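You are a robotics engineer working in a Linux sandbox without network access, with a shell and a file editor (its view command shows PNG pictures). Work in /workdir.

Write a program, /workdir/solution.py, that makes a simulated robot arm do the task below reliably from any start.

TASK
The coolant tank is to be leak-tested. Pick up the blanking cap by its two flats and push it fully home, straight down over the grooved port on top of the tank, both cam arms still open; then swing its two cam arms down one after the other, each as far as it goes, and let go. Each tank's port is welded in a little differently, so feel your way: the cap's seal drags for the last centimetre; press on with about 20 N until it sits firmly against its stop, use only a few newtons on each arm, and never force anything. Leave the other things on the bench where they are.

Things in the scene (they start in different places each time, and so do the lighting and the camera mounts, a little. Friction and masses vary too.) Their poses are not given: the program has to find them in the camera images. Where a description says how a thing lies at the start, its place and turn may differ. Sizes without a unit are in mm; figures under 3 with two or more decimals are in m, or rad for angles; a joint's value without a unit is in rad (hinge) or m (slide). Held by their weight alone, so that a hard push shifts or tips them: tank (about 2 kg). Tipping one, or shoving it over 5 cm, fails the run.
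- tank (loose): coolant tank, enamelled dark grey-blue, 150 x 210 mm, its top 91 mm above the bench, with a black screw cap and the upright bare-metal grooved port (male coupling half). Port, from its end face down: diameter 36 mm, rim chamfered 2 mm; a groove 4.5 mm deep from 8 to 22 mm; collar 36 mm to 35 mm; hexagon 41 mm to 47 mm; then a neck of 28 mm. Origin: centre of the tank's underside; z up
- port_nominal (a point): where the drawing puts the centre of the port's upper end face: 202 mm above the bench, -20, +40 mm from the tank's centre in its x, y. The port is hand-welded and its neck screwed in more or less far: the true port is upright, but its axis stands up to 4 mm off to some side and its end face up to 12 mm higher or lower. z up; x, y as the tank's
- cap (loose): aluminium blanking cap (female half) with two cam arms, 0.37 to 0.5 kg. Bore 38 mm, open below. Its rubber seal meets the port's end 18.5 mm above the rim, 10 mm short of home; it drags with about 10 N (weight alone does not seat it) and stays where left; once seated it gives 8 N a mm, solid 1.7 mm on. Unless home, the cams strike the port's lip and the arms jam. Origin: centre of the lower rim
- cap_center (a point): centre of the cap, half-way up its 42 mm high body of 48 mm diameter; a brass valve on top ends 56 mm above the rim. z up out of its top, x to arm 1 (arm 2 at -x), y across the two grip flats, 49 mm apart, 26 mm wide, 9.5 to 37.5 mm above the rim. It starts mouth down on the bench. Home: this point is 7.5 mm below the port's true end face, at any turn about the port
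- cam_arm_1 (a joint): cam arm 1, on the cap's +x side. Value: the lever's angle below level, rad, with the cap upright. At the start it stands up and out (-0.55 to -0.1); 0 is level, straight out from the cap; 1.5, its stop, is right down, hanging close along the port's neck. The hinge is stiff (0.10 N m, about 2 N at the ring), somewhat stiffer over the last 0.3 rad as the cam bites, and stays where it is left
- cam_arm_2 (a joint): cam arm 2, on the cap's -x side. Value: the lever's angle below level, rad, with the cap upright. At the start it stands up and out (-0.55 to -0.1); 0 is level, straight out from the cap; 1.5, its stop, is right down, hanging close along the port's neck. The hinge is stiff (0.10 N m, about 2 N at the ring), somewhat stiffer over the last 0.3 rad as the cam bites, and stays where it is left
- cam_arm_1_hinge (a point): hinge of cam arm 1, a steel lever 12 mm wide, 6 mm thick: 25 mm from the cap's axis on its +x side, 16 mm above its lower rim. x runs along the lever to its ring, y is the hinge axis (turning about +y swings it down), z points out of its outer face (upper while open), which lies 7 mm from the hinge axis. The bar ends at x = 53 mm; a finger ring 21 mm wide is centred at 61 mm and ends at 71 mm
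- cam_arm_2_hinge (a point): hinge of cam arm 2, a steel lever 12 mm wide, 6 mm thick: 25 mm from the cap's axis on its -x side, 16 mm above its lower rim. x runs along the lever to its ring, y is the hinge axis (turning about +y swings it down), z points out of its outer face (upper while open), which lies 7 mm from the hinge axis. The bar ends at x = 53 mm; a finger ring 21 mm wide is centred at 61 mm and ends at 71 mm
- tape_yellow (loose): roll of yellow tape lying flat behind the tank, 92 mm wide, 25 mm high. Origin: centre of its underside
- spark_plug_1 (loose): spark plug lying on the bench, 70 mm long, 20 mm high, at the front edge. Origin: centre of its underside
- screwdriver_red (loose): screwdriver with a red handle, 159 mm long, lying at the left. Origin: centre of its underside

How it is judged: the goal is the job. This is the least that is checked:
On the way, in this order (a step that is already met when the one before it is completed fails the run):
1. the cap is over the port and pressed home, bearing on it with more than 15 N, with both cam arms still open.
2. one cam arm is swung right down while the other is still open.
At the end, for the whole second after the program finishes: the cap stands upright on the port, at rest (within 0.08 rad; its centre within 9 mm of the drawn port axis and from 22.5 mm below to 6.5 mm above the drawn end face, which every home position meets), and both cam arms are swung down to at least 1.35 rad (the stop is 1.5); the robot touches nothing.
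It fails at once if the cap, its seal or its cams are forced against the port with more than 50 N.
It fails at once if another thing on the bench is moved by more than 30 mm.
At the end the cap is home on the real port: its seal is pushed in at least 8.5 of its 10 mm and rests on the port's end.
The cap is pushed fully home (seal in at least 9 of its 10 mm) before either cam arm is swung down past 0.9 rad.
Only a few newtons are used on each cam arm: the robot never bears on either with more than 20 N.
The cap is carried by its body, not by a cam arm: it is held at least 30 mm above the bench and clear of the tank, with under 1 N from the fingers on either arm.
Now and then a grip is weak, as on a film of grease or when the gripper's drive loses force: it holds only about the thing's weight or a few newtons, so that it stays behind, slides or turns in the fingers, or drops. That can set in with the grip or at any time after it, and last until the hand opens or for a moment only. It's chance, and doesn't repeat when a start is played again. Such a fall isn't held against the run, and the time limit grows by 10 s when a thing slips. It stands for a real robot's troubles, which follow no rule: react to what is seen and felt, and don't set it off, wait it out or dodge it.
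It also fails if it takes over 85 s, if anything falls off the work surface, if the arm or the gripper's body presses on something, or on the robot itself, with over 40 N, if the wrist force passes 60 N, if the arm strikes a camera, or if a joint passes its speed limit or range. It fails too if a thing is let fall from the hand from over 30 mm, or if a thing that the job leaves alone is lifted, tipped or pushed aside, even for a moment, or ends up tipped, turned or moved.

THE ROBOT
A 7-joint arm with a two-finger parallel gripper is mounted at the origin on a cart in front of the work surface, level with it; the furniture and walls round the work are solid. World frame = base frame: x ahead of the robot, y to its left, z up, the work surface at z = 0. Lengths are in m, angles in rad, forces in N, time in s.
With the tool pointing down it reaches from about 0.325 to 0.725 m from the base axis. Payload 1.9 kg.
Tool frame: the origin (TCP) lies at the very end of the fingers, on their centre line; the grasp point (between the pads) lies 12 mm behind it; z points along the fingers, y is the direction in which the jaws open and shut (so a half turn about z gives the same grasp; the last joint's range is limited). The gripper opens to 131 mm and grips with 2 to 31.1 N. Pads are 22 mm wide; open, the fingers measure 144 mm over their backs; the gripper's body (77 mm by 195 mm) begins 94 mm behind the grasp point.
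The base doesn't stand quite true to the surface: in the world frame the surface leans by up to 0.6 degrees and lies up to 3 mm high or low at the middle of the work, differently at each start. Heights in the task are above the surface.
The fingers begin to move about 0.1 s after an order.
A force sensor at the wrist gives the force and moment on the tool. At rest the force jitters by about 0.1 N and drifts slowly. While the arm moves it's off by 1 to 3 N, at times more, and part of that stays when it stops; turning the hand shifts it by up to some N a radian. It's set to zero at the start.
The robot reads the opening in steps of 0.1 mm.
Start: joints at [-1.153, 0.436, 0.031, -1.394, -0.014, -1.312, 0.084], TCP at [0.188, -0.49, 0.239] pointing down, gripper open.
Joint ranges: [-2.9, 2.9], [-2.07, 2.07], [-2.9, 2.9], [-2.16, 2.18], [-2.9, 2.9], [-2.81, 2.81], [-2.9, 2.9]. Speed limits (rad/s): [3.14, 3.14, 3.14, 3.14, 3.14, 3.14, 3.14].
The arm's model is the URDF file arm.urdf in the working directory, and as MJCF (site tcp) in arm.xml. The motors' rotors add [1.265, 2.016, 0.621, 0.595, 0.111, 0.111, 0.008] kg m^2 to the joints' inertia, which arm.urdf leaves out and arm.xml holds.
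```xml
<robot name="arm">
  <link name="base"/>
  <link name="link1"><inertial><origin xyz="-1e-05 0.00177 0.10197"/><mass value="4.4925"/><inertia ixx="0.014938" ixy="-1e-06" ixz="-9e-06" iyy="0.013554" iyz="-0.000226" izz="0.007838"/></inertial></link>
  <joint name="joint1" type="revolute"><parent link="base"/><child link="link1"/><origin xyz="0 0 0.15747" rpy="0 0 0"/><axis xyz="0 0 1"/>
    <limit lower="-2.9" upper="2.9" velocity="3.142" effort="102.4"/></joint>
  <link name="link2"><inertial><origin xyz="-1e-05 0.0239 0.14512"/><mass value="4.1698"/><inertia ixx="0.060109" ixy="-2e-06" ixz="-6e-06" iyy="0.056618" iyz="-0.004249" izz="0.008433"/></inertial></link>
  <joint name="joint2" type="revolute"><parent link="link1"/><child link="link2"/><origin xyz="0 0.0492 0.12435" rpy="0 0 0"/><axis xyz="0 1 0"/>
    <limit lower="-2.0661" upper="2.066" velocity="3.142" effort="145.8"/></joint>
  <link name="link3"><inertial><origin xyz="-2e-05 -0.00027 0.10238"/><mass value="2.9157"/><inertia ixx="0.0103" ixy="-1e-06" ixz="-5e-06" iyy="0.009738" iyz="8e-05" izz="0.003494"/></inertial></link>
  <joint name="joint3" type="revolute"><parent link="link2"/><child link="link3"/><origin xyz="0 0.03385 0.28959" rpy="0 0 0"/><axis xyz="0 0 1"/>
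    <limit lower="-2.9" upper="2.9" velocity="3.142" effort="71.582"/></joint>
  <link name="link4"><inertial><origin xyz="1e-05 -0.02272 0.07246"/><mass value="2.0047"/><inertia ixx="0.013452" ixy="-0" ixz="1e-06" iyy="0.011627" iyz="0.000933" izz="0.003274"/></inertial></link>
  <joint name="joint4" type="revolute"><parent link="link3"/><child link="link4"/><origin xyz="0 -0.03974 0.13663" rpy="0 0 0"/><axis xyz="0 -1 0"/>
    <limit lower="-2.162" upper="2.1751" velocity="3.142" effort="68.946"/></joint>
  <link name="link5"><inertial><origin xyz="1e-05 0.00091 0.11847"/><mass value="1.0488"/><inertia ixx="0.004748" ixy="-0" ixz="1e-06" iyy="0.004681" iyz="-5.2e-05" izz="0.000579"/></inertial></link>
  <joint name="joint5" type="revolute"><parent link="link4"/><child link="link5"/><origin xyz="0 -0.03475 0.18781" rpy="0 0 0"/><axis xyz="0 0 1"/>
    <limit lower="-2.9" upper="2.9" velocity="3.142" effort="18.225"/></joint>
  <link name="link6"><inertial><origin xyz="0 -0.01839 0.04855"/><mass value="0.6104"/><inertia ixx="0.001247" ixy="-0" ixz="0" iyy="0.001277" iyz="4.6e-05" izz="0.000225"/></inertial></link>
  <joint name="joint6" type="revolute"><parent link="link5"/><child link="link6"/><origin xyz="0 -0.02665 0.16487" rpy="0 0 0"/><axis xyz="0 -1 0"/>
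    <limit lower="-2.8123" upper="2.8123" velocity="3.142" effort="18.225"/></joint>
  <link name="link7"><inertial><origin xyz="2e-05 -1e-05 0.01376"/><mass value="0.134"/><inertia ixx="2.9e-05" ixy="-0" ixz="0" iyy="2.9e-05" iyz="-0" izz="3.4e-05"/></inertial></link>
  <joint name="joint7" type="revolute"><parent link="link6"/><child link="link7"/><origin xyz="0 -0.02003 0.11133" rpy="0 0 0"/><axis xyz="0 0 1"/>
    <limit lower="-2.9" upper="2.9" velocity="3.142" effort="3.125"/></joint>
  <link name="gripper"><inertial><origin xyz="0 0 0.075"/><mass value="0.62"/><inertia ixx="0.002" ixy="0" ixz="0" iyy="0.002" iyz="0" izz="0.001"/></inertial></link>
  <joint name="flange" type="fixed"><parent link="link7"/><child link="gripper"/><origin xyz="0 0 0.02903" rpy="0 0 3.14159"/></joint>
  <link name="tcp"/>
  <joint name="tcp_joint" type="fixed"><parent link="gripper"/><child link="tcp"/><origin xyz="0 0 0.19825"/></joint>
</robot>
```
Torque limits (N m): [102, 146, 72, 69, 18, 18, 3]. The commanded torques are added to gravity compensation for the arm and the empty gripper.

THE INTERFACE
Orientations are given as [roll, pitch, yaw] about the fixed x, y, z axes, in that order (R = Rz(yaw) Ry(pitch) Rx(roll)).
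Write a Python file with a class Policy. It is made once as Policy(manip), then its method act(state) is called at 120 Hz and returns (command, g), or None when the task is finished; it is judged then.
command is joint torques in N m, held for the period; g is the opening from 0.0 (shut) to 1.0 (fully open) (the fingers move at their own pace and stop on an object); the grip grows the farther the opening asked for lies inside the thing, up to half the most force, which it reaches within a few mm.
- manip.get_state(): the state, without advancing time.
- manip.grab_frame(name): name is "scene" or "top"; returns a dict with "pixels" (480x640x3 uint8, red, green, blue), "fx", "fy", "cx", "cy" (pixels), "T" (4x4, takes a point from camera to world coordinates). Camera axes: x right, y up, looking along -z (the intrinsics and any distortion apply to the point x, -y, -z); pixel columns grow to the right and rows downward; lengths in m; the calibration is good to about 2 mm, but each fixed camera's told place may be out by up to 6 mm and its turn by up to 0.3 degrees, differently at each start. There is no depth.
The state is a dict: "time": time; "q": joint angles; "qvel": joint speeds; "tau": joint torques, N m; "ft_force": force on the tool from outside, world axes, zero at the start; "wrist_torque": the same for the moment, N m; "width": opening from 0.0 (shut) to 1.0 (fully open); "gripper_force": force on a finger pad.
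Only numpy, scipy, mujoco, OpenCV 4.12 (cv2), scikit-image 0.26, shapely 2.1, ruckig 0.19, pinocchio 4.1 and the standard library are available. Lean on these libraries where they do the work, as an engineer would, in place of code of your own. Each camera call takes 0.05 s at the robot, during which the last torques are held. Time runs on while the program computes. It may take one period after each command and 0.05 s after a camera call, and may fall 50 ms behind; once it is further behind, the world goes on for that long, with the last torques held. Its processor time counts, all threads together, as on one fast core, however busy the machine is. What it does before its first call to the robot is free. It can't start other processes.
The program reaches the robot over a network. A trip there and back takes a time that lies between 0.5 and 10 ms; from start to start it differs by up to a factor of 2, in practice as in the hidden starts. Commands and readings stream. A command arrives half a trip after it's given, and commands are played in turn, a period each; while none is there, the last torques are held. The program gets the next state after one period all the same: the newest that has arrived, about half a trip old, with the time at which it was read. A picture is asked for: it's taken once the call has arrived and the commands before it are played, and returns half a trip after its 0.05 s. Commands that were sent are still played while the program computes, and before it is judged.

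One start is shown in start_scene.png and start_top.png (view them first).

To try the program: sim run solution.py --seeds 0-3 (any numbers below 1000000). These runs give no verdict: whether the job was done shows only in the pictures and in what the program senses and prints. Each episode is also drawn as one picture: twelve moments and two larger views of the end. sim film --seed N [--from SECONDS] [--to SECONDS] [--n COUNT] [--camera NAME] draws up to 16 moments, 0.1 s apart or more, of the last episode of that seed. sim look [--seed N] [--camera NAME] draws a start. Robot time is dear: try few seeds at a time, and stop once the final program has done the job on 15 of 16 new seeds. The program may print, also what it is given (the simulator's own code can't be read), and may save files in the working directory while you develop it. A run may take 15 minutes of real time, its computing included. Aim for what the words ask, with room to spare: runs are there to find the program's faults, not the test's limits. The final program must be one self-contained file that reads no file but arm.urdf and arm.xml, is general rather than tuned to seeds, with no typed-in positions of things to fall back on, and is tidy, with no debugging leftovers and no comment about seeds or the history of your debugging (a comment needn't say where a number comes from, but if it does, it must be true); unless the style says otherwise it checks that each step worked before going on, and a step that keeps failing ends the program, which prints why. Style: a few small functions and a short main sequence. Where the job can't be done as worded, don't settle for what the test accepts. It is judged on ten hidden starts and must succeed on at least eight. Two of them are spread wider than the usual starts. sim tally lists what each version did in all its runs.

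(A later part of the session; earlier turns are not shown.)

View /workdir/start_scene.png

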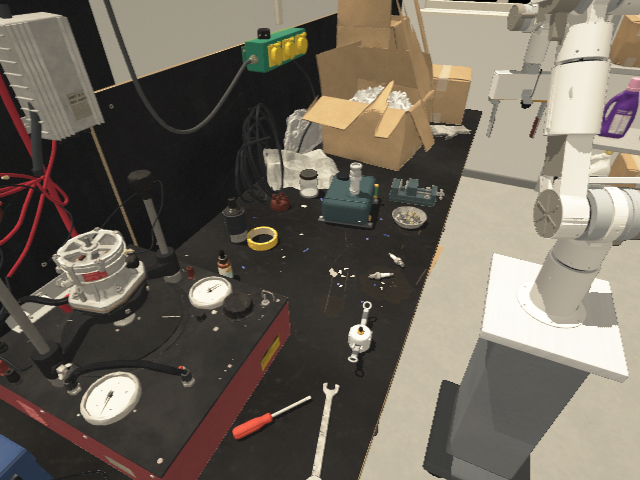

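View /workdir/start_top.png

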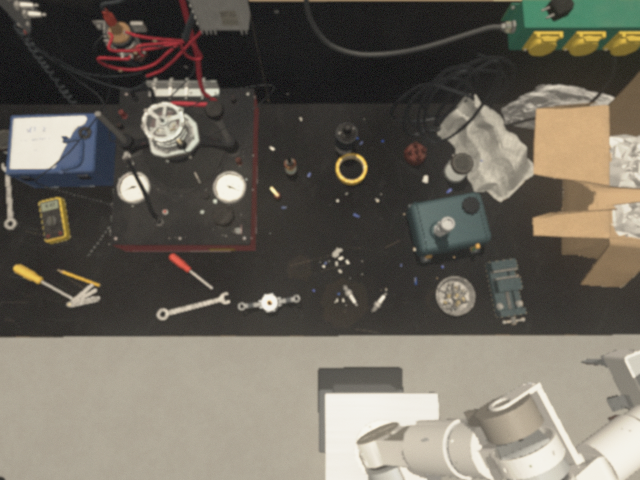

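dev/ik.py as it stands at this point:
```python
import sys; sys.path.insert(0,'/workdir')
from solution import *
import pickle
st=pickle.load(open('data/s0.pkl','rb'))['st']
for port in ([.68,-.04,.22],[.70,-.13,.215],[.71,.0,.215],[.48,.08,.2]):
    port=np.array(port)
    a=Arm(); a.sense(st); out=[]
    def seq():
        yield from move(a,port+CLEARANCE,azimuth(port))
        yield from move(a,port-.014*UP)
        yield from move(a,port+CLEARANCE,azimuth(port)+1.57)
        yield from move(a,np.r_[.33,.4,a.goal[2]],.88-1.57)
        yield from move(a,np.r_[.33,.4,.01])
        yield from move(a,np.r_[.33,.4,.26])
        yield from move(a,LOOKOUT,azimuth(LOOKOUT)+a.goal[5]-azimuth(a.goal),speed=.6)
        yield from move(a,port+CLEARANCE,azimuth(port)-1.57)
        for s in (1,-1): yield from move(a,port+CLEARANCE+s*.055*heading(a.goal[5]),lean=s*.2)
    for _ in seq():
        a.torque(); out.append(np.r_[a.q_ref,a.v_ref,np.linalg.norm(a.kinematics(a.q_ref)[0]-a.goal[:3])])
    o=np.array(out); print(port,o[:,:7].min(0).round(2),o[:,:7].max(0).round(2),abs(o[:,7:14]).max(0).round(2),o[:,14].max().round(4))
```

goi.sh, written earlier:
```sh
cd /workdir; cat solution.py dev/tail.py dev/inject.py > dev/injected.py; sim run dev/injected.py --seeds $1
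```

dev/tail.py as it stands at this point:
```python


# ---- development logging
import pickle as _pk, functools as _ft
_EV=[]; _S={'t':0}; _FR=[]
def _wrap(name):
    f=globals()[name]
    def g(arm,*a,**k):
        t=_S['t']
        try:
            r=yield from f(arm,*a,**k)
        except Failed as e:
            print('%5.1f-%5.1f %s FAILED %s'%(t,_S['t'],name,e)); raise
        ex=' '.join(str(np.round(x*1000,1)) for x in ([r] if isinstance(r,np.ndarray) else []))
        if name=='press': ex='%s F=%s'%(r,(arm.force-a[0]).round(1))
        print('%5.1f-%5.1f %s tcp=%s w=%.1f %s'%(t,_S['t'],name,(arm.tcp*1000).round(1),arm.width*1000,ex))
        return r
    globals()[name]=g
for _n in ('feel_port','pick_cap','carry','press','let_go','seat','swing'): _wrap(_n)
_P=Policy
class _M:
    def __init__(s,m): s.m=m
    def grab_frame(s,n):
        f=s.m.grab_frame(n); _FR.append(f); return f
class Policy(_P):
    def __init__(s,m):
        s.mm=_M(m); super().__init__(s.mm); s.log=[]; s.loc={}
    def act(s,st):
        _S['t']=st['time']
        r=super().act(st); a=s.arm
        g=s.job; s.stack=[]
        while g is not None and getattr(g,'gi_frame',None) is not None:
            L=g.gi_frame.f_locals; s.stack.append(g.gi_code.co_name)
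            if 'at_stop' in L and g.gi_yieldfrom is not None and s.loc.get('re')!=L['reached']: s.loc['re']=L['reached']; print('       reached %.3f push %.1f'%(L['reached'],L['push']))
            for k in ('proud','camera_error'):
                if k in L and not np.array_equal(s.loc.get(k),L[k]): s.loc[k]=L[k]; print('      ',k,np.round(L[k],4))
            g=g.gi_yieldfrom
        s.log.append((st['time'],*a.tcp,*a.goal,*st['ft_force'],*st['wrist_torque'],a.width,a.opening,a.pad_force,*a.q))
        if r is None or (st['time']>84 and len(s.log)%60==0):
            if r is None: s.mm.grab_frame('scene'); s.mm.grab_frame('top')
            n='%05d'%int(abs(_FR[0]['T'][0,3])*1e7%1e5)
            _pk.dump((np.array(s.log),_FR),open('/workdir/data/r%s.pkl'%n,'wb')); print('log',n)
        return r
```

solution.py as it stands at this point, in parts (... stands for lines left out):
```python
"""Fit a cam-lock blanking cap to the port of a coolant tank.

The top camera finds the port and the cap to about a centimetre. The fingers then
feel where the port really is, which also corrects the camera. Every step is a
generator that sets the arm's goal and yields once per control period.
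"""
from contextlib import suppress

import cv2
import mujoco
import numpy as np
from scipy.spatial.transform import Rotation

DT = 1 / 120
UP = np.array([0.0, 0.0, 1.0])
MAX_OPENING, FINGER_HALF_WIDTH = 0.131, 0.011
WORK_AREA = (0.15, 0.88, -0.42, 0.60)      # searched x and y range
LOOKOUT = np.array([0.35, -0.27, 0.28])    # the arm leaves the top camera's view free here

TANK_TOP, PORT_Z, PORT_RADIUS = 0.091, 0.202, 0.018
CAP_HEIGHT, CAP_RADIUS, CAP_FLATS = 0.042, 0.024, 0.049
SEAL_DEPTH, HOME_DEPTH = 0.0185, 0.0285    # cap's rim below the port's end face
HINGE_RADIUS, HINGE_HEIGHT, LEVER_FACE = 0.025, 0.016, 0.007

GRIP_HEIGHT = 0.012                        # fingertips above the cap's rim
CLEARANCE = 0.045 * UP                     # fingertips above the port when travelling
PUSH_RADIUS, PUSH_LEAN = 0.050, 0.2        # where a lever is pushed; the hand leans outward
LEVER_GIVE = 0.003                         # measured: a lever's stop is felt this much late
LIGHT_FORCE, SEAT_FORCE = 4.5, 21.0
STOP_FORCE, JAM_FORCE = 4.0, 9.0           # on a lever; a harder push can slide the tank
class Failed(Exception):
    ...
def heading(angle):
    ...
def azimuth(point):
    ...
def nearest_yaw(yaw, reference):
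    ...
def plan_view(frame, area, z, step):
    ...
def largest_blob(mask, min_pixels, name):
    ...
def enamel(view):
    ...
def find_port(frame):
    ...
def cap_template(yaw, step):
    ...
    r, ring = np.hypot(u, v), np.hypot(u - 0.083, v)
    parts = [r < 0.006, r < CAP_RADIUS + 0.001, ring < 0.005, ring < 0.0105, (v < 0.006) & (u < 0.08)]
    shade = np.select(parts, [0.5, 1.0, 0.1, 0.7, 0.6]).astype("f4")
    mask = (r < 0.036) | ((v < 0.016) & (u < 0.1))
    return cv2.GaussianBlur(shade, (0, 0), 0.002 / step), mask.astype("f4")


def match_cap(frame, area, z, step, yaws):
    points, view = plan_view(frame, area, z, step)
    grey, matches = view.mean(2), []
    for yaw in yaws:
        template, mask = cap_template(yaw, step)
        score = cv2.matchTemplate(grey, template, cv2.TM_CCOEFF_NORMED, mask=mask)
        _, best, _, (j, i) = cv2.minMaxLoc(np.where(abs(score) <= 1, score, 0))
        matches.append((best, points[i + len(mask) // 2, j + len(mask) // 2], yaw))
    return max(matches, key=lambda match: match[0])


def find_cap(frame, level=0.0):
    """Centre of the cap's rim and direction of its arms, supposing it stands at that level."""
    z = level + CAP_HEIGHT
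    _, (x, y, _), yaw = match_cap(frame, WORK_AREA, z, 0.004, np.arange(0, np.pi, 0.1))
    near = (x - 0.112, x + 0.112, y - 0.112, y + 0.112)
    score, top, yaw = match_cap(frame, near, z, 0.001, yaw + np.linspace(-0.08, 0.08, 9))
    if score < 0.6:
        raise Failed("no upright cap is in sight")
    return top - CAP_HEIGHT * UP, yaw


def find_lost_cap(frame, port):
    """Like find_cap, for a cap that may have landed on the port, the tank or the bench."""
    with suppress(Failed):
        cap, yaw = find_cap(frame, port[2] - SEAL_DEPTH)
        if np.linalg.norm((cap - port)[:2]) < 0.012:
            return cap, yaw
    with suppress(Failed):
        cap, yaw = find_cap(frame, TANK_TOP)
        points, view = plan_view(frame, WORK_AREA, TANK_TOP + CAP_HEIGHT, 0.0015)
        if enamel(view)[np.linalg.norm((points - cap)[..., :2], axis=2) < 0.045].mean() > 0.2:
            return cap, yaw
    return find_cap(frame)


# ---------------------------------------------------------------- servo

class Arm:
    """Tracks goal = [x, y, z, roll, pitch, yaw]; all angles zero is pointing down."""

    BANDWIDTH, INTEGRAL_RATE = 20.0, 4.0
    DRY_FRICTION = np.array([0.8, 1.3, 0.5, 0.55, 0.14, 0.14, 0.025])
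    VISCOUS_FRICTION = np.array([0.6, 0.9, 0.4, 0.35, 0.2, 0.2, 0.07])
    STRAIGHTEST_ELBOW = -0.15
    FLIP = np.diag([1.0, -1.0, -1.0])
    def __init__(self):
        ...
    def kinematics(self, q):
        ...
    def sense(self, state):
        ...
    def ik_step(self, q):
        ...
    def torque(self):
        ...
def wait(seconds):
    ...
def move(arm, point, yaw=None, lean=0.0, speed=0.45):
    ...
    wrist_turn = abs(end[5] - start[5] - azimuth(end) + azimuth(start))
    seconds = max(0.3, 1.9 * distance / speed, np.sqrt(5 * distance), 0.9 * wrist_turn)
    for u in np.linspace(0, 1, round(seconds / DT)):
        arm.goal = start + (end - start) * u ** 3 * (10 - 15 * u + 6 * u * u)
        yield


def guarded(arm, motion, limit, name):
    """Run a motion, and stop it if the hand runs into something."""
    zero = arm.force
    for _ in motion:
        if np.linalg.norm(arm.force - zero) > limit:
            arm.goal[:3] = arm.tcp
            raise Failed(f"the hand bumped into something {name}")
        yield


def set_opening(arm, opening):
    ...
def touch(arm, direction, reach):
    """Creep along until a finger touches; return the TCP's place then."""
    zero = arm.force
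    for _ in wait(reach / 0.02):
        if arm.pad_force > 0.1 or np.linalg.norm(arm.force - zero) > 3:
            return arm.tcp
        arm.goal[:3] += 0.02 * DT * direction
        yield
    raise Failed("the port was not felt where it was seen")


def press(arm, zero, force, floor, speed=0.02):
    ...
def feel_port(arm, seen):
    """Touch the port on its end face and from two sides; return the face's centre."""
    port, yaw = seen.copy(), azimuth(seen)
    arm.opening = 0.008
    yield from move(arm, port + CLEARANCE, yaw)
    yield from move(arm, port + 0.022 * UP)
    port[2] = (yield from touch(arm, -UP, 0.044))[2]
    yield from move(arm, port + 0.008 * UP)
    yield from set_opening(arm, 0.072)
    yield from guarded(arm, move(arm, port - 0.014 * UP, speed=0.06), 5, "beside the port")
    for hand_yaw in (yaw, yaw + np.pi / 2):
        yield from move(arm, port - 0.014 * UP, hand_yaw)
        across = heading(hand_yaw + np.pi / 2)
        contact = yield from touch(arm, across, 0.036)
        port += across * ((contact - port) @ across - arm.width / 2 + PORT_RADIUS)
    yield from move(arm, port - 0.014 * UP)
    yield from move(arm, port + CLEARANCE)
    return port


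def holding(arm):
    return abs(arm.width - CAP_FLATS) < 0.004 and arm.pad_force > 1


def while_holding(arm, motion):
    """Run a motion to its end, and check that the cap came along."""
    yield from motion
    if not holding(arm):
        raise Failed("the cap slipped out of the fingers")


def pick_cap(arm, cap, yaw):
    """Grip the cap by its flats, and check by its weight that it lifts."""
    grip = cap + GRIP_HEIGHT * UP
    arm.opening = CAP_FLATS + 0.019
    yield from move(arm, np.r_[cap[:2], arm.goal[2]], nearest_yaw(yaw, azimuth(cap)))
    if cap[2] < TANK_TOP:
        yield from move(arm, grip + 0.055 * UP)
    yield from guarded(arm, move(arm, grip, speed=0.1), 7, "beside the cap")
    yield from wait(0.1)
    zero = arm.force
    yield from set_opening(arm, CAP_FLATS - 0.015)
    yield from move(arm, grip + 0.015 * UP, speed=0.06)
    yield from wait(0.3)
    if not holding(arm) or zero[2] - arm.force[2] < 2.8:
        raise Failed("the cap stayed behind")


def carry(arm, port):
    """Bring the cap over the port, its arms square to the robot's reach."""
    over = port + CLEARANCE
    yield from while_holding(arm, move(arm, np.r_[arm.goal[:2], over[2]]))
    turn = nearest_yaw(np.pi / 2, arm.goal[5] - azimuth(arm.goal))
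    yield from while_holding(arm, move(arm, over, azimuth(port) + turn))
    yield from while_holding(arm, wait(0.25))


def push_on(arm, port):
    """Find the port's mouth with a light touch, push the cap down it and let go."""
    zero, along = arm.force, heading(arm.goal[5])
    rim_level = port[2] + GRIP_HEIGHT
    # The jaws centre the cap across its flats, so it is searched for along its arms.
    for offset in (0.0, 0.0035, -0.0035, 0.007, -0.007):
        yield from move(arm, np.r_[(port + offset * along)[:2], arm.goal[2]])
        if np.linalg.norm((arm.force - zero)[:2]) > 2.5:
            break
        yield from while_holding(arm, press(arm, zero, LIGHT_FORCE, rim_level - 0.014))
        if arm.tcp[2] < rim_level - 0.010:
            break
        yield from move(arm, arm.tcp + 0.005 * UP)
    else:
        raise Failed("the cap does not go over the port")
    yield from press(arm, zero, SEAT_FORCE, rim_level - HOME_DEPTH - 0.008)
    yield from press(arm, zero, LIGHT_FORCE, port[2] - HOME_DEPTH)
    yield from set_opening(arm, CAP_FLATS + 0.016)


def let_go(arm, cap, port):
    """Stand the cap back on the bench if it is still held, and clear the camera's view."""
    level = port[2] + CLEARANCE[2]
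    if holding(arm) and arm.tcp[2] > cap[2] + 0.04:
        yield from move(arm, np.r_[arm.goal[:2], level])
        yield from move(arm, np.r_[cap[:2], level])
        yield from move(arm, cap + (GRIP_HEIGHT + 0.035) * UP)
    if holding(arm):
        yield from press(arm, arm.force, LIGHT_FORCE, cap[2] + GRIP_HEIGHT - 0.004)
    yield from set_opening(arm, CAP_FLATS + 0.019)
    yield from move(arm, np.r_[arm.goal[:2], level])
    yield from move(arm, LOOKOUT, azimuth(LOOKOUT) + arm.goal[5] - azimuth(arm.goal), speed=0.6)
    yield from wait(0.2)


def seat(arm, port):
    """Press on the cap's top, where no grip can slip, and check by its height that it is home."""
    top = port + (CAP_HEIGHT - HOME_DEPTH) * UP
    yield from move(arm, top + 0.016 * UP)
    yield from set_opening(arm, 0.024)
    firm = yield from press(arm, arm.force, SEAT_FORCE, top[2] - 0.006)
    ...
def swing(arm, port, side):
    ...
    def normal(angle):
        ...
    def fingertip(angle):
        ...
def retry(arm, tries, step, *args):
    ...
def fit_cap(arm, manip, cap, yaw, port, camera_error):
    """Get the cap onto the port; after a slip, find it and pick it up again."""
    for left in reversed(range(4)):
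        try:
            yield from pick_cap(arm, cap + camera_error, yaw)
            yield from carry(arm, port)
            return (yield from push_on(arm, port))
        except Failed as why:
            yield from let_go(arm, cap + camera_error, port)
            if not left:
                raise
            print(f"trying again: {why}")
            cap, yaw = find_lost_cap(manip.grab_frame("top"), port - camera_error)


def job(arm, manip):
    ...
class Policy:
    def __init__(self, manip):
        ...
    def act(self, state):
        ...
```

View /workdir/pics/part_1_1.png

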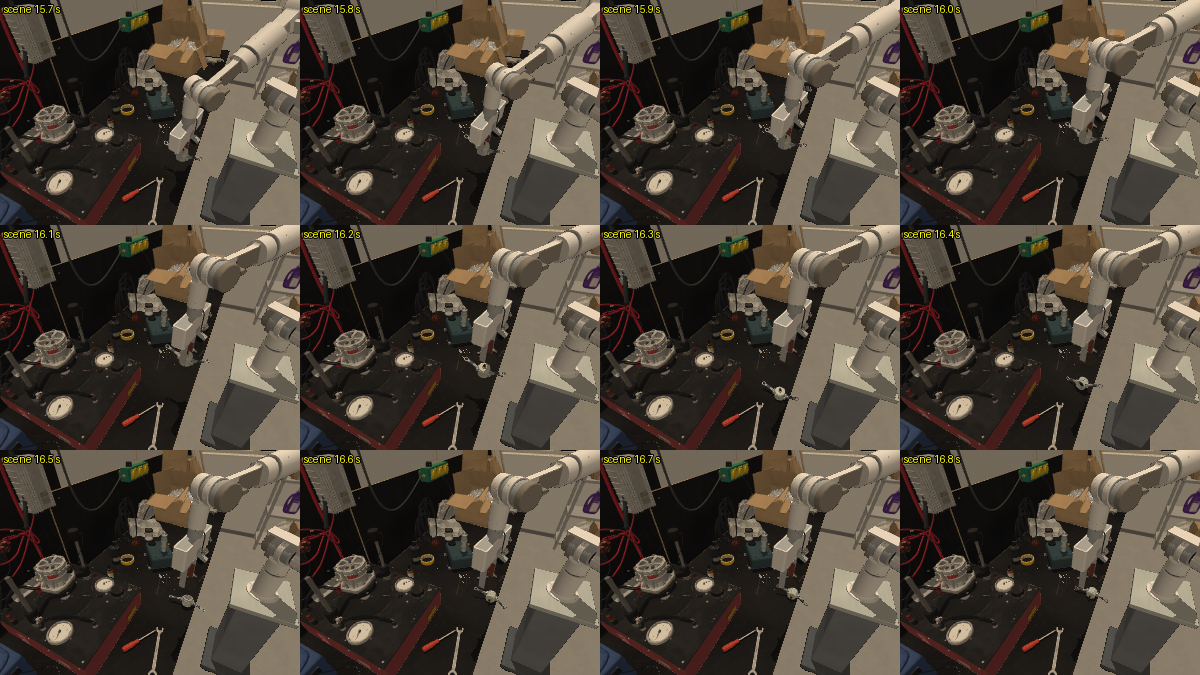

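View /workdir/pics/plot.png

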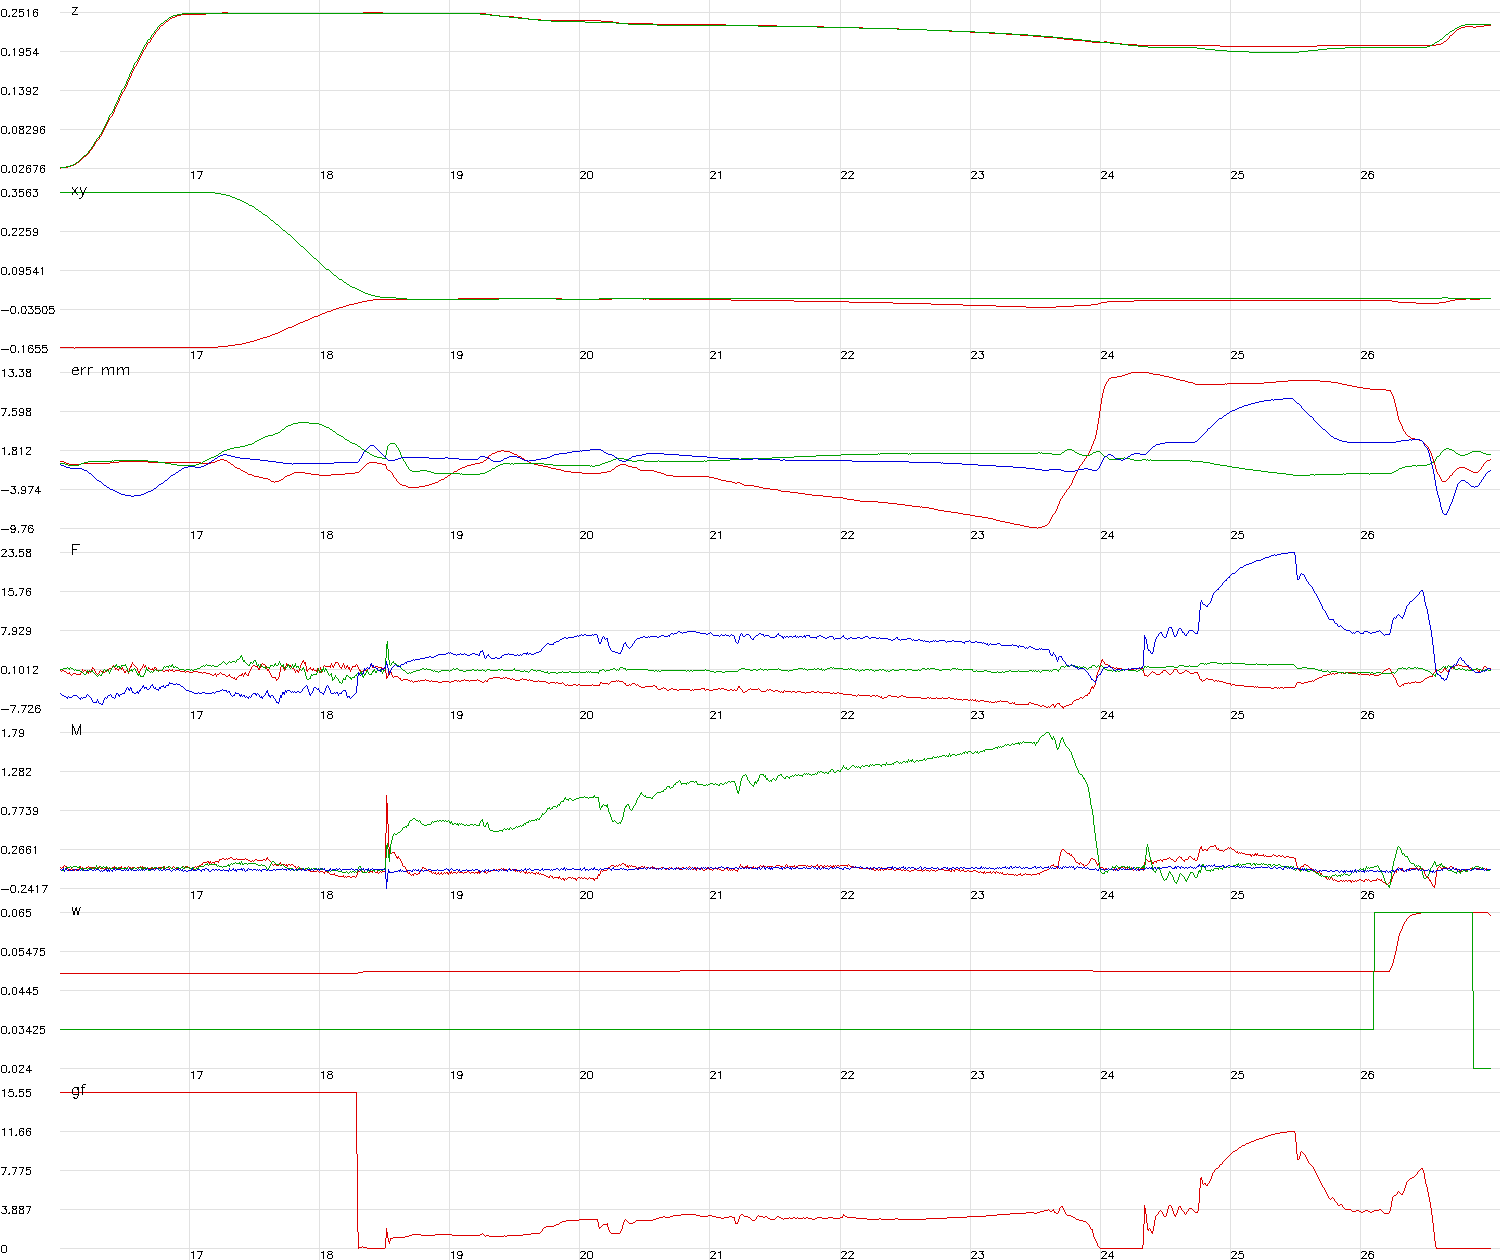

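```bash
cd /workdir; cat > dev/v.py <<'E'
import sys; sys.path.insert(0,'/workdir')
from solution import *
import pickle,glob
def ev(f,level=0):
    z=level+CAP_HEIGHT
    _, (x, y, _), yaw = match_cap(f, WORK_AREA, z, 0.004, np.arange(0, np.pi, 0.1))
    near = (x - 0.112, x + 0.112, y - 0.112, y + 0.112)
    score, top, yaw = match_cap(f, near, z, 0.001, yaw + np.linspace(-0.08, 0.08, 9))
    P,V=plan_view(f,near,z,.001); r=np.linalg.norm(P-top,axis=2); b=cv2.cvtColor(V,cv2.COLOR_RGB2Lab)[...,2]
    return round(score,2),top.round(3),round(b[r<.007].mean()-b[(r>.012)&(r<.02)].mean(),1)
for s in range(16): print(s,*ev(pickle.load(open(f'data/s{s}.pkl','rb'))['top'][0]))
for n,lv in (('11890',(0,.188)),('46449',(0,.176)),('80186',(0,.178))):
    L,F=pickle.load(open(f'data/r{n}.pkl','rb'))
    for f in F[1:-2]:
        for l in lv: print(n,l,*ev(f,l))
E
python dev/v.py
```

```text
0 0.93 [0.381 0.364 0.042] 20.1
1 0.78 [0.352 0.374 0.042] 17.6
2 0.94 [0.389 0.384 0.042] 16.2
3 0.92 [0.471 0.216 0.042] 15.8
4 0.93 [0.412 0.187 0.042] 23.0
5 0.92 [0.501 0.212 0.042] 19.3
6 0.89 [0.388 0.261 0.042] 18.3
7 0.94 [0.349 0.372 0.042] 21.5
8 0.92 [0.495 0.241 0.042] 20.4
9 0.88 [0.57  0.216 0.042] 17.7
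10 0.89 [0.388 0.314 0.042] 22.5
11 0.93 [0.507 0.222 0.042] 16.2
12 0.91 [0.372 0.309 0.042] 19.0
13 0.92 [0.54  0.224 0.042] 17.7
14 0.92 [0.414 0.336 0.042] 21.8
15 0.92 [0.388 0.301 0.042] 18.4
11890 0 0.81 [0.456 0.06  0.042] -0.6
11890 0.188 0.79 [0.439 0.071 0.23 ] -1.6
11890 0 0.71 [ 0.719 -0.055  0.042] 1.0
11890 0.188 0.75 [0.447 0.077 0.23 ] -1.4
11890 0 0.73 [ 0.721 -0.048  0.042] 0.7
11890 0.188 0.76 [0.447 0.077 0.23 ] -1.4
46449 0 0.79 [ 0.637 -0.018  0.042] 18.1
46449 0.176 0.87 [0.598 0.005 0.218] 17.3
80186 0 0.89 [0.413 0.187 0.042] 22.2
80186 0.178 0.84 [0.405 0.184 0.22 ] 19.6
```

```bash
cd /workdir; python - <<'E'
s=open('solution.py').read()
def rep(a,b):
    global s
    assert s.count(a)==1,a
    s=s.replace(a,b)
def block(a,b,new):
    global s
    i=s.index(a); j=s.index(b,i); s=s[:i]+new+s[j:]
block("def match_cap","def find_cap",'''def match_cap(frame, area, z, step, yaws):
    """The best (score, centre, yaw) of the template, with a spot of brass at its centre."""
    points, view = plan_view(frame, area, z, step)
    yellow = cv2.cvtColor(view, cv2.COLOR_RGB2Lab)[..., 2]
    spot, around = (cv2.GaussianBlur(yellow, (0, 0), sigma / step) for sigma in (0.003, 0.012))
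    grey, matches = view.mean(2), []
    for yaw in yaws:
        template, mask = cap_template(yaw, step)
        centres = (slice(len(mask) // 2, -(len(mask) // 2)),) * 2
        score = cv2.matchTemplate(grey, template, cv2.TM_CCOEFF_NORMED, mask=mask)
        valid = (abs(score) <= 1) & ((spot - around)[centres] > 5)
        _, best, _, (j, i) = cv2.minMaxLoc(np.where(valid, score, 0))
        matches.append((best, points[centres][i, j], yaw))
    return max(matches, key=lambda match: match[0])


''')
block("def find_lost_cap","# ---------------------------------------------------------------- servo",'''def find_lost_cap(frame, port):
    """Like find_cap, for a cap that may have been left on the port."""
    with suppress(Failed):
        cap, yaw = find_cap(frame, port[2] - SEAL_DEPTH)
        if np.linalg.norm((cap - port)[:2]) < 0.012:
            return cap, yaw
    cap, yaw = find_cap(frame)
    points, view = plan_view(frame, WORK_AREA, CAP_HEIGHT, 0.0015)
    if enamel(view)[np.linalg.norm((points - cap)[..., :2], axis=2) < 0.045].mean() > 0.2:
        raise Failed("the cap has fallen onto the tank, too near the port to grip")
    return cap, yaw


''')
rep("TANK_TOP, PORT_Z, PORT_RADIUS = 0.091, 0.202, 0.018","PORT_Z, PORT_RADIUS = 0.202, 0.018")
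rep("""    if cap[2] < TANK_TOP:
        yield from move(arm, grip + 0.055 * UP)
""","""    yield from move(arm, grip + 0.055 * UP)
""")
block("def move(","def guarded",'''def shift(arm, change, speed):
    """Add a smooth change to the goal; several can run at once."""
    distance = np.linalg.norm(change[:3]) + 0.3 * abs(change[4])
    wrist_turn = abs(change[5] - azimuth(arm.goal + change) + azimuth(arm.goal))
    seconds = max(0.3, 1.9 * distance / speed, np.sqrt(5 * distance), 0.9 * wrist_turn)
    u = np.linspace(0, 1, round(seconds / DT))
    for share in np.diff(u ** 3 * (10 - 15 * u + 6 * u * u)):
        arm.goal += share * change
        yield


def move(arm, point, yaw=None, lean=0.0, speed=0.5):
    """A smooth straight move."""
    end = np.r_[point, 0.0, lean, arm.goal[5] if yaw is None else yaw]
    yield from shift(arm, end - arm.goal, speed)


''')
block("def carry","def push_on",'''def carry(arm, port):
    """Bring the cap over the port, its arms square to the robot's reach."""
    yaw = azimuth(port) + nearest_yaw(np.pi / 2, arm.goal[5] - azimuth(arm.goal))
    change = np.r_[port + CLEARANCE, 0.0, 0.0, yaw] - arm.goal
    rise = change * [0, 0, 1, 0, 0, 0]
    # Setting off half-way up clears the tank and the port.
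    across = chain(wait(0.5), shift(arm, change - rise, 0.6), wait(0.25))
    for _ in zip_longest(shift(arm, rise, 0.5), across):
        yield
    check_grip(arm)


''')
block("def while_holding","def pick_cap",'''def check_grip(arm):
    if not holding(arm):
        raise Failed("the cap slipped out of the fingers")


''')
rep("""        if np.linalg.norm((arm.force - zero)[:2]) > 2.5:
            break
        yield from while_holding(arm, press(arm, zero, LIGHT_FORCE, rim_level - 0.014))
""","""        yield from press(arm, zero, LIGHT_FORCE, rim_level - 0.014)
        check_grip(arm)
""")
block("def let_go","def seat",'''def let_go(arm, cap, port):
    """Stand the cap back where it was if it is still held, and clear the camera's view."""
    level = port[2] + CLEARANCE[2]
    if arm.tcp[2] > cap[2] + 0.04:
        for point in (np.r_[arm.goal[:2], level], np.r_[cap[:2], level], cap + 0.05 * UP):
            if holding(arm):
                yield from move(arm, point)
    if holding(arm):
        yield from press(arm, arm.force, LIGHT_FORCE, cap[2] + GRIP_HEIGHT - 0.006)
    yield from set_opening(arm, CAP_FLATS + 0.019)
    yield from move(arm, np.r_[arm.goal[:2], level])
    yield from move(arm, LOOKOUT, azimuth(LOOKOUT) + arm.goal[5] - azimuth(arm.goal))
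    yield from wait(0.2)


''')
rep("from contextlib import suppress\n","from contextlib import suppress\nfrom itertools import chain, zip_longest\n")
open('solution.py','w').write(s)
t=open('dev/tail.py').read()
t=t.replace("getattr(g,'gi_frame',None) is not None","getattr(g,'gi_frame',None) is not None")
open('dev/tail.py','w').write(t)
E
cat > dev/v.py <<'E'
import sys; sys.path.insert(0,'/workdir')
from solution import *
import pickle,glob
for s in range(16):
    f=pickle.load(open(f'data/s{s}.pkl','rb'))['top'][0]
    c,y=find_cap(f); sc=match_cap(f,WORK_AREA,.042,.004,np.arange(0,np.pi,.1))[0]
    g=dict(f); g['pixels']=f['pixels'].copy()
    q=(c+.042*UP-f['T'][:3,3])@f['T'][:3,:3]; cv2.circle(g['pixels'],(int(f['cx']-f['fx']*q[0]/q[2]),int(f['cy']+f['fy']*q[1]/q[2])),14,(40,40,40),-1)
    r=match_cap(g,WORK_AREA,.042,.004,np.arange(0,np.pi,.1))
    try: find_cap(g); w='FALSE'
    except Failed: w='refused'
    print(s,c.round(3),round(y,2),round(sc,2),'without cap:',round(r[0],2),r[1].round(2),w)
for n,port in (('11890',[.675,-.034,.207]),('46449',[.599,.004,.195]),('80186',[.572,.068,.196])):
    L,F=pickle.load(open(f'data/r{n}.pkl','rb'))
    for f in F[1:-2]:
        try: print(n,find_lost_cap(f,np.array(port)))
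        except Failed as e: print(n,e)
E
python dev/v.py; python dev/ik.py
```

```text
0 [0.381 0.364 0.   ] 1.78 0.87 without cap: 0.47 [ 0.37 -0.23  0.04] refused
1 [0.352 0.374 0.   ] 2.96 0.74 without cap: 0.42 [0.72 0.32 0.04] refused
2 [0.389 0.384 0.   ] 1.7 0.9 without cap: 0.43 [ 0.39 -0.16  0.04] refused
3 [0.471 0.216 0.   ] 1.48 0.88 without cap: 0.5 [ 0.42 -0.19  0.04] refused
4 [0.412 0.187 0.   ] 1.14 0.87 without cap: 0.43 [ 0.37 -0.23  0.04] refused
5 [0.501 0.212 0.   ] 1.06 0.86 without cap: 0.5 [ 0.35 -0.2   0.04] refused
6 [0.388 0.261 0.   ] 2.68 0.85 without cap: 0.48 [ 0.35 -0.23  0.04] refused
7 [0.349 0.372 0.   ] 1.48 0.89 without cap: 0.48 [ 0.45 -0.22  0.04] refused
8 [0.495 0.241 0.   ] 2.98 0.87 without cap: 0.42 [0.73 0.3  0.04] refused
9 [0.57  0.216 0.   ] 1.56 0.85 without cap: 0.5 [ 0.39 -0.2   0.04] refused
10 [0.388 0.314 0.   ] 2.98 0.83 without cap: 0.45 [0.56 0.45 0.04] refused
11 [0.507 0.222 0.   ] 0.38 0.88 without cap: 0.46 [ 0.4  -0.22  0.04] refused
12 [0.372 0.309 0.   ] 1.94 0.85 without cap: 0.48 [ 0.43 -0.23  0.04] refused
13 [0.54  0.224 0.   ] 1.18 0.85 without cap: 0.49 [ 0.44 -0.22  0.04] refused
14 [0.414 0.336 0.   ] 2.54 0.88 without cap: 0.49 [ 0.43 -0.16  0.04] refused
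15 [0.388 0.301 0.   ] 0.84 0.85 without cap: 0.52 [ 0.36 -0.22  0.04] refused
11890 no upright cap is in sight
11890 no upright cap is in sight
11890 no upright cap is in sight
46449 (array([0.598 , 0.005 , 0.1765]), np.float64(1.6))
80186 (array([0.413, 0.187, 0.   ]), np.float64(1.6800000000000002))
[ 0.68 -0.04  0.22] [-1.15 -0.    0.03 -1.86 -0.22 -1.8  -1.51] [ 0.93  0.93  0.03 -0.43  0.18 -0.75  1.79] [1.71 0.85 0.   1.42 0.71 1.06 2.15] 0.0
[ 0.7   -0.13   0.215] [-1.15 -0.    0.03 -1.86 -0.24 -1.91 -1.51] [ 0.93  1.1   0.03 -0.15  0.18 -0.75  1.79] [1.71 1.05 0.   1.92 0.74 1.04 2.17] 0.0009
[0.71  0.    0.215] [-1.15 -0.    0.03 -1.86 -0.24 -1.91 -1.51] [ 0.93  1.1   0.03 -0.15  0.18 -0.75  1.79] [1.71 0.92 0.   1.66 0.74 1.04 2.14] 0.0007
[0.48 0.08 0.2 ] [-1.15 -0.    0.03 -1.86 -0.21 -1.36 -1.48] [ 0.93  0.7   0.03 -1.37  0.19 -0.75  1.95] [1.71 0.64 0.   0.76 0.73 1.04 2.11] 0.0
```

```bash
cd /workdir; cat > dev/v2.py <<'E'
import sys; sys.path.insert(0,'/workdir')
import solution as S
from solution import *
import pickle
for s in (1,6,10,8,14,0):
    f=pickle.load(open(f'data/s{s}.pkl','rb'))['top'][0]
    c,y=find_cap(f); out=[]
    q=(c+.042*UP-f['T'][:3,3])@f['T'][:3,:3]; v0=int(f['cy']+f['fy']*q[1]/q[2])
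    for d in (25,16,11,8):
        g=dict(f); im=f['pixels'].copy(); fl=im[370,150].astype(float)
        im[v0+d:360]=np.maximum(im[v0+d:360],fl); g['pixels']=im
        sc,p,yy=match_cap(g,WORK_AREA,.042,.004,np.arange(0,np.pi,.1))
        try: c2,y2=find_cap(g); out.append('%.2f e=%.0fmm,%.2f'%(sc,1e3*np.linalg.norm(c2-c),nearest_yaw(y2,y)-y))
        except Failed: out.append('%.2f refused'%sc)
    print(s,c.round(3),out)
E
python dev/v2.py; python - <<'E'
s=open('solution.py').read()
s=s.replace("""    grey, matches = view.mean(2), []
""","""    # The top-hat filter darkens the bright floor, which an arm may overhang.
    grey = cv2.morphologyEx(view.mean(2), cv2.MORPH_TOPHAT, np.ones((round(0.03 / step) * 2 + 1,) * 2))
    matches = []
""")
open('solution.py','w').write(s)
E
python dev/v2.py; python dev/v.py
```

```text
1 [0.352 0.374 0.   ] ['0.74 e=0mm,0.00', '0.73 e=0mm,-0.02', '0.70 e=1mm,-0.02', '0.68 e=0mm,-0.02']
6 [0.388 0.261 0.   ] ['0.84 e=0mm,0.00', '0.81 e=0mm,0.00', '0.78 e=0mm,0.00', '0.76 e=0mm,0.00']
10 [0.388 0.314 0.   ] ['0.81 e=0mm,0.00', '0.78 e=0mm,0.00', '0.75 e=0mm,0.00', '0.74 e=0mm,0.00']
8 [0.495 0.241 0.   ] ['0.82 e=0mm,0.00', '0.79 e=0mm,0.00', '0.76 e=0mm,0.00', '0.74 e=0mm,0.00']
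14 [0.414 0.336 0.   ] ['0.82 e=1mm,-0.02', '0.75 e=0mm,0.00', '0.69 e=1mm,0.00', '0.67 e=0mm,0.00']
0 [0.381 0.364 0.   ] ['0.87 e=0mm,0.00', '0.87 e=0mm,0.00', '0.81 e=0mm,-0.02', '0.74 e=0mm,-0.02']
1 [0.352 0.374 0.   ] ['0.82 e=0mm,0.00', '0.81 e=0mm,0.00', '0.82 e=1mm,0.00', '0.80 e=2mm,0.00']
6 [0.388 0.261 0.   ] ['0.85 e=0mm,0.00', '0.83 e=0mm,0.00', '0.83 e=0mm,0.00', '0.83 e=2mm,-0.02']
10 [0.388 0.314 0.   ] ['0.84 e=0mm,0.00', '0.82 e=0mm,0.00', '0.81 e=0mm,0.00', '0.81 e=2mm,0.00']
8 [0.495 0.241 0.   ] ['0.84 e=0mm,0.00', '0.82 e=0mm,0.00', '0.83 e=1mm,0.00', '0.82 e=3mm,0.00']
14 [0.414 0.336 0.   ] ['0.85 e=1mm,-0.02', '0.81 e=0mm,0.00', '0.80 e=1mm,-0.02', '0.79 e=3mm,-0.02']
0 [0.381 0.364 0.   ] ['0.87 e=0mm,0.00', '0.87 e=0mm,0.00', '0.87 e=0mm,-0.02', '0.80 e=1mm,-0.02']
0 [0.381 0.364 0.   ] 1.78 0.87 without cap: 0.49 [ 0.49 -0.17  0.04] refused
1 [0.352 0.374 0.   ] 2.94 0.82 without cap: 0.54 [ 0.38 -0.18  0.04] refused
2 [0.388 0.384 0.   ] 1.7 0.9 without cap: 0.59 [ 0.39 -0.16  0.04] FALSE
3 [0.471 0.216 0.   ] 1.48 0.88 without cap: 0.52 [ 0.41 -0.18  0.04] refused
4 [0.412 0.187 0.   ] 1.14 0.87 without cap: 0.56 [ 0.37 -0.17  0.04] refused
5 [0.501 0.212 0.   ] 1.06 0.86 without cap: 0.54 [ 0.35 -0.2   0.04] refused
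6 [0.388 0.261 0.   ] 2.68 0.87 without cap: 0.54 [ 0.35 -0.23  0.04] refused
7 [0.348 0.372 0.   ] 1.48 0.89 without cap: 0.53 [ 0.45 -0.23  0.04] refused
8 [0.495 0.241 0.   ] 2.98 0.87 without cap: 0.49 [ 0.39 -0.26  0.04] refused
9 [0.57  0.216 0.   ] 1.56 0.85 without cap: 0.46 [ 0.57 -0.09  0.04] refused
10 [0.388 0.314 0.   ] 2.98 0.86 without cap: 0.52 [ 0.39 -0.2   0.04] refused
11 [0.507 0.222 0.   ] 0.38 0.88 without cap: 0.44 [ 0.47 -0.2   0.04] refused
12 [0.372 0.309 0.   ] 1.94 0.85 without cap: 0.46 [ 0.58 -0.15  0.04] refused
13 [0.54  0.224 0.   ] 1.18 0.85 without cap: 0.5 [ 0.44 -0.22  0.04] refused
14 [0.414 0.336 0.   ] 2.54 0.88 without cap: 0.55 [ 0.43 -0.16  0.04] refused
15 [0.388 0.301 0.   ] 0.84 0.85 without cap: 0.55 [ 0.36 -0.22  0.04] refused
11890 (array([ 0.39, -0.16,  0.  ]), np.float64(0.12000000000000001))
11890 no upright cap is in sight
11890 no upright cap is in sight
46449 (array([0.597 , 0.005 , 0.1765]), np.float64(1.6))
80186 (array([0.413, 0.187, 0.   ]), np.float64(1.6800000000000002))
```

```bash
cd /workdir; python - <<'E'
s=open('solution.py').read()
def rep(a,b):
    global s
    assert s.count(a)==1,a
    s=s.replace(a,b)
rep("""    # The top-hat filter darkens the bright floor, which an arm may overhang.
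    grey = cv2.morphologyEx(view.mean(2), cv2.MORPH_TOPHAT, np.ones((round(0.03 / step) * 2 + 1,) * 2))
    matches = []
""","""    grey, matches = view.mean(2), []
""")
rep("port + 0.022 * UP","port + 0.025 * UP")
rep("touch(arm, -UP, 0.044)","touch(arm, -UP, 0.05)")
rep("np.linalg.norm(arm.force - zero) > 3:","np.linalg.norm(arm.force - zero) > 4:")
rep("""def let_go(arm, cap, port):""","def let_go(arm, cap):")
rep("    level = port[2] + CLEARANCE[2]\n","    level = LOOKOUT[2]\n")
rep("let_go(arm, cap + camera_error, port)","let_go(arm, cap + camera_error)")
open('solution.py','w').write(s)
E
cat > dev/modes.txt <<'E'
{'92720':('drop',.15),'11890':('dropport',1.2),'46449':('high',.018)}
E
python dev/v.py | tail -6; bash dev/goi.sh 1-3 | sed 's/(forces.*limit)//'
```

```text
15 [0.388 0.301 0.   ] 0.84 0.85 without cap: 0.52 [ 0.36 -0.22  0.04] refused
11890 no upright cap is in sight
11890 no upright cap is in sight
11890 no upright cap is in sight
46449 (array([0.598 , 0.005 , 0.1765]), np.float64(1.6))
80186 (array([0.413, 0.187, 0.   ]), np.float64(1.6800000000000002))
seed 1: ran (49.78 s, 0.8 s of it while the program computed)
  peaks : {'wrist_N': 20.35, 'joint_speed': 0.68}
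  printed:
      0.5-  9.4 feel_port tcp=[587.5  -5.6 257.2] w=72.0 [587.5  -5.  213.4]
    INJECT drop 0.15
           camera_error [ 0.0043 -0.007   0.    ]
      9.4- 15.0 pick_cap tcp=[356.6 366.9  26.7] w=48.9 
     15.0- 17.2 carry FAILED the cap slipped out of the fingers
     17.2- 19.4 let_go tcp=[ 349.6 -269.7  279.9] w=68.1 
    trying again: the cap slipped out of the fingers
    cap at [0.359 0.347 0.   ] 2.98
     19.4- 25.6 pick_cap tcp=[359.5 346.9  26.7] w=48.9 
     25.6- 27.8 carry tcp=[587.1  -4.9 258.2] w=48.9 
     28.1- 30.5 press tcp=[587.6  -5.4 211.4] w=48.9 False F=[ 0.7 -0.2  0. ]
     30.5- 32.1 press tcp=[587.6  -5.4 195.3] w=48.9 True F=[-1.2  1.1 20.8]
     32.1- 32.7 press tcp=[587.6  -5.4 195.5] w=48.9 True F=[ 0.3 -0.4  4.8]
     34.0- 35.6 press tcp=[587.4  -4.7 226.5] w=24.0 True F=[-1.4  1.2 20.5]
           proud -0.0004
     33.0- 36.3 seat tcp=[587.4  -4.1 257.4] w=24.0 
           reached 1.512 push 4.0
     36.3- 42.0 swing tcp=[586.9 -65.5 257.2] w=2.0 
           reached 1.526 push 4.0
     42.0- 48.1 swing tcp=[588.2  54.7 257.3] w=2.0 
    done: the cap is home and both cam arms are down
    log 92720
seed 2: ran (54.74 s, 0.53 s of it while the program computed)
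  peaks : {'wrist_N': 20.52, 'joint_speed': 0.67}
  printed:
      0.5- 10.5 feel_port tcp=[670.3 -35.5 250.6] w=72.0 [670.4 -35.3 206.9]
    INJECT dropport 1.2
           camera_error [-0.0052 -0.001   0.    ]
     10.5- 15.7 pick_cap tcp=[384.  382.9  26.7] w=48.9 
     15.7- 18.1 carry tcp=[670.2 -35.2 251.6] w=48.9 
     18.4- 23.4 press tcp=[670.9 -36.2 225. ] w=49.5 True F=[0.  0.1 4.2]
     23.4- 26.0 let_go tcp=[ 349.8 -269.6  279.8] w=68.1 
    trying again: the cap slipped out of the fingers
    cap at [ 0.668 -0.033  0.188] 1.54
     26.0- 31.7 pick_cap tcp=[669.2 -33.5 215.1] w=48.8 
     31.7- 32.8 carry tcp=[671.1 -34.9 252.1] w=48.9 
     33.0- 35.5 press tcp=[670.5 -34.9 204.8] w=48.9 False F=[0.2 1.  0.2]
     35.5- 36.9 press tcp=[670.6 -34.8 194.1] w=48.9 True F=[-1.1  1.2 20.5]
     36.9- 37.5 press tcp=[670.5 -34.8 194.2] w=48.9 True F=[ 0.2 -0.3  4.9]
     38.8- 40.4 press tcp=[670.3 -35.4 220. ] w=24.0 True F=[-1.1  1.2 20.3]
           proud -0.0004
     37.8- 41.2 seat tcp=[670.4 -34.7 251.2] w=24.0 
           reached 1.567 push 4.0
     41.2- 47.1 swing tcp=[667.1 -93.6 250.7] w=2.0 
           reached 1.498 push 4.1
     47.1- 53.0 swing tcp=[673.4  26.  250.6] w=2.0 
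    done: the cap is home and both cam arms are down
    log 11890
seed 3: ran (48.09 s, 0.78 s of it while the program computed)
  peaks : {'wrist_N': 20.36, 'joint_speed': 0.66}
  printed:
      0.5- 10.8 feel_port tcp=[598.5   7.8 238.6] w=72.0 [598.6   8.2 194.9]
    INJECT high 0.018
           camera_error [-0.0003  0.0045  0.    ]
     10.8- 15.2 pick_cap FAILED the cap stayed behind
     15.2- 18.8 let_go tcp=[ 350.2 -269.4  279.9] w=68.1 
    trying again: the cap stayed behind
    cap at [0.467 0.22  0.   ] 1.48
     18.8- 24.5 pick_cap tcp=[466.9 220.3  26.7] w=48.9 
     24.5- 26.4 carry tcp=[598.3   8.  239.7] w=48.9 
     26.7- 29.1 press tcp=[598.6   8.4 192.8] w=48.9 False F=[0.  0.  0.3]
     29.1- 30.4 press tcp=[599.    8.2 181.7] w=48.9 True F=[-1.2  1.1 20.5]
     30.4- 31.1 press tcp=[599.    8.3 181.9] w=48.9 True F=[ 0.5 -0.2  4.9]
     32.3- 33.9 press tcp=[598.6   8.3 208.1] w=24.0 True F=[-1.7  1.2 20.3]
           proud -0.0003
     31.4- 34.6 seat tcp=[598.4   8.7 238.9] w=24.0 
           reached 1.531 push 4.1
     34.6- 40.4 swing tcp=[597.8  67.7 238.8] w=2.0 
           reached 1.516 push 4.0
     40.4- 46.4 swing tcp=[599.3 -52.1 238.7] w=2.0 
    done: the cap is home and both cam arms are down
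    log 46449
seed 1 drawn, picture: /workdir/pics/film_46_1.png
seed 2 drawn, picture: /workdir/pics/film_46_2.png
seed 3 drawn, picture: /workdir/pics/film_46_3.png
3 run
```

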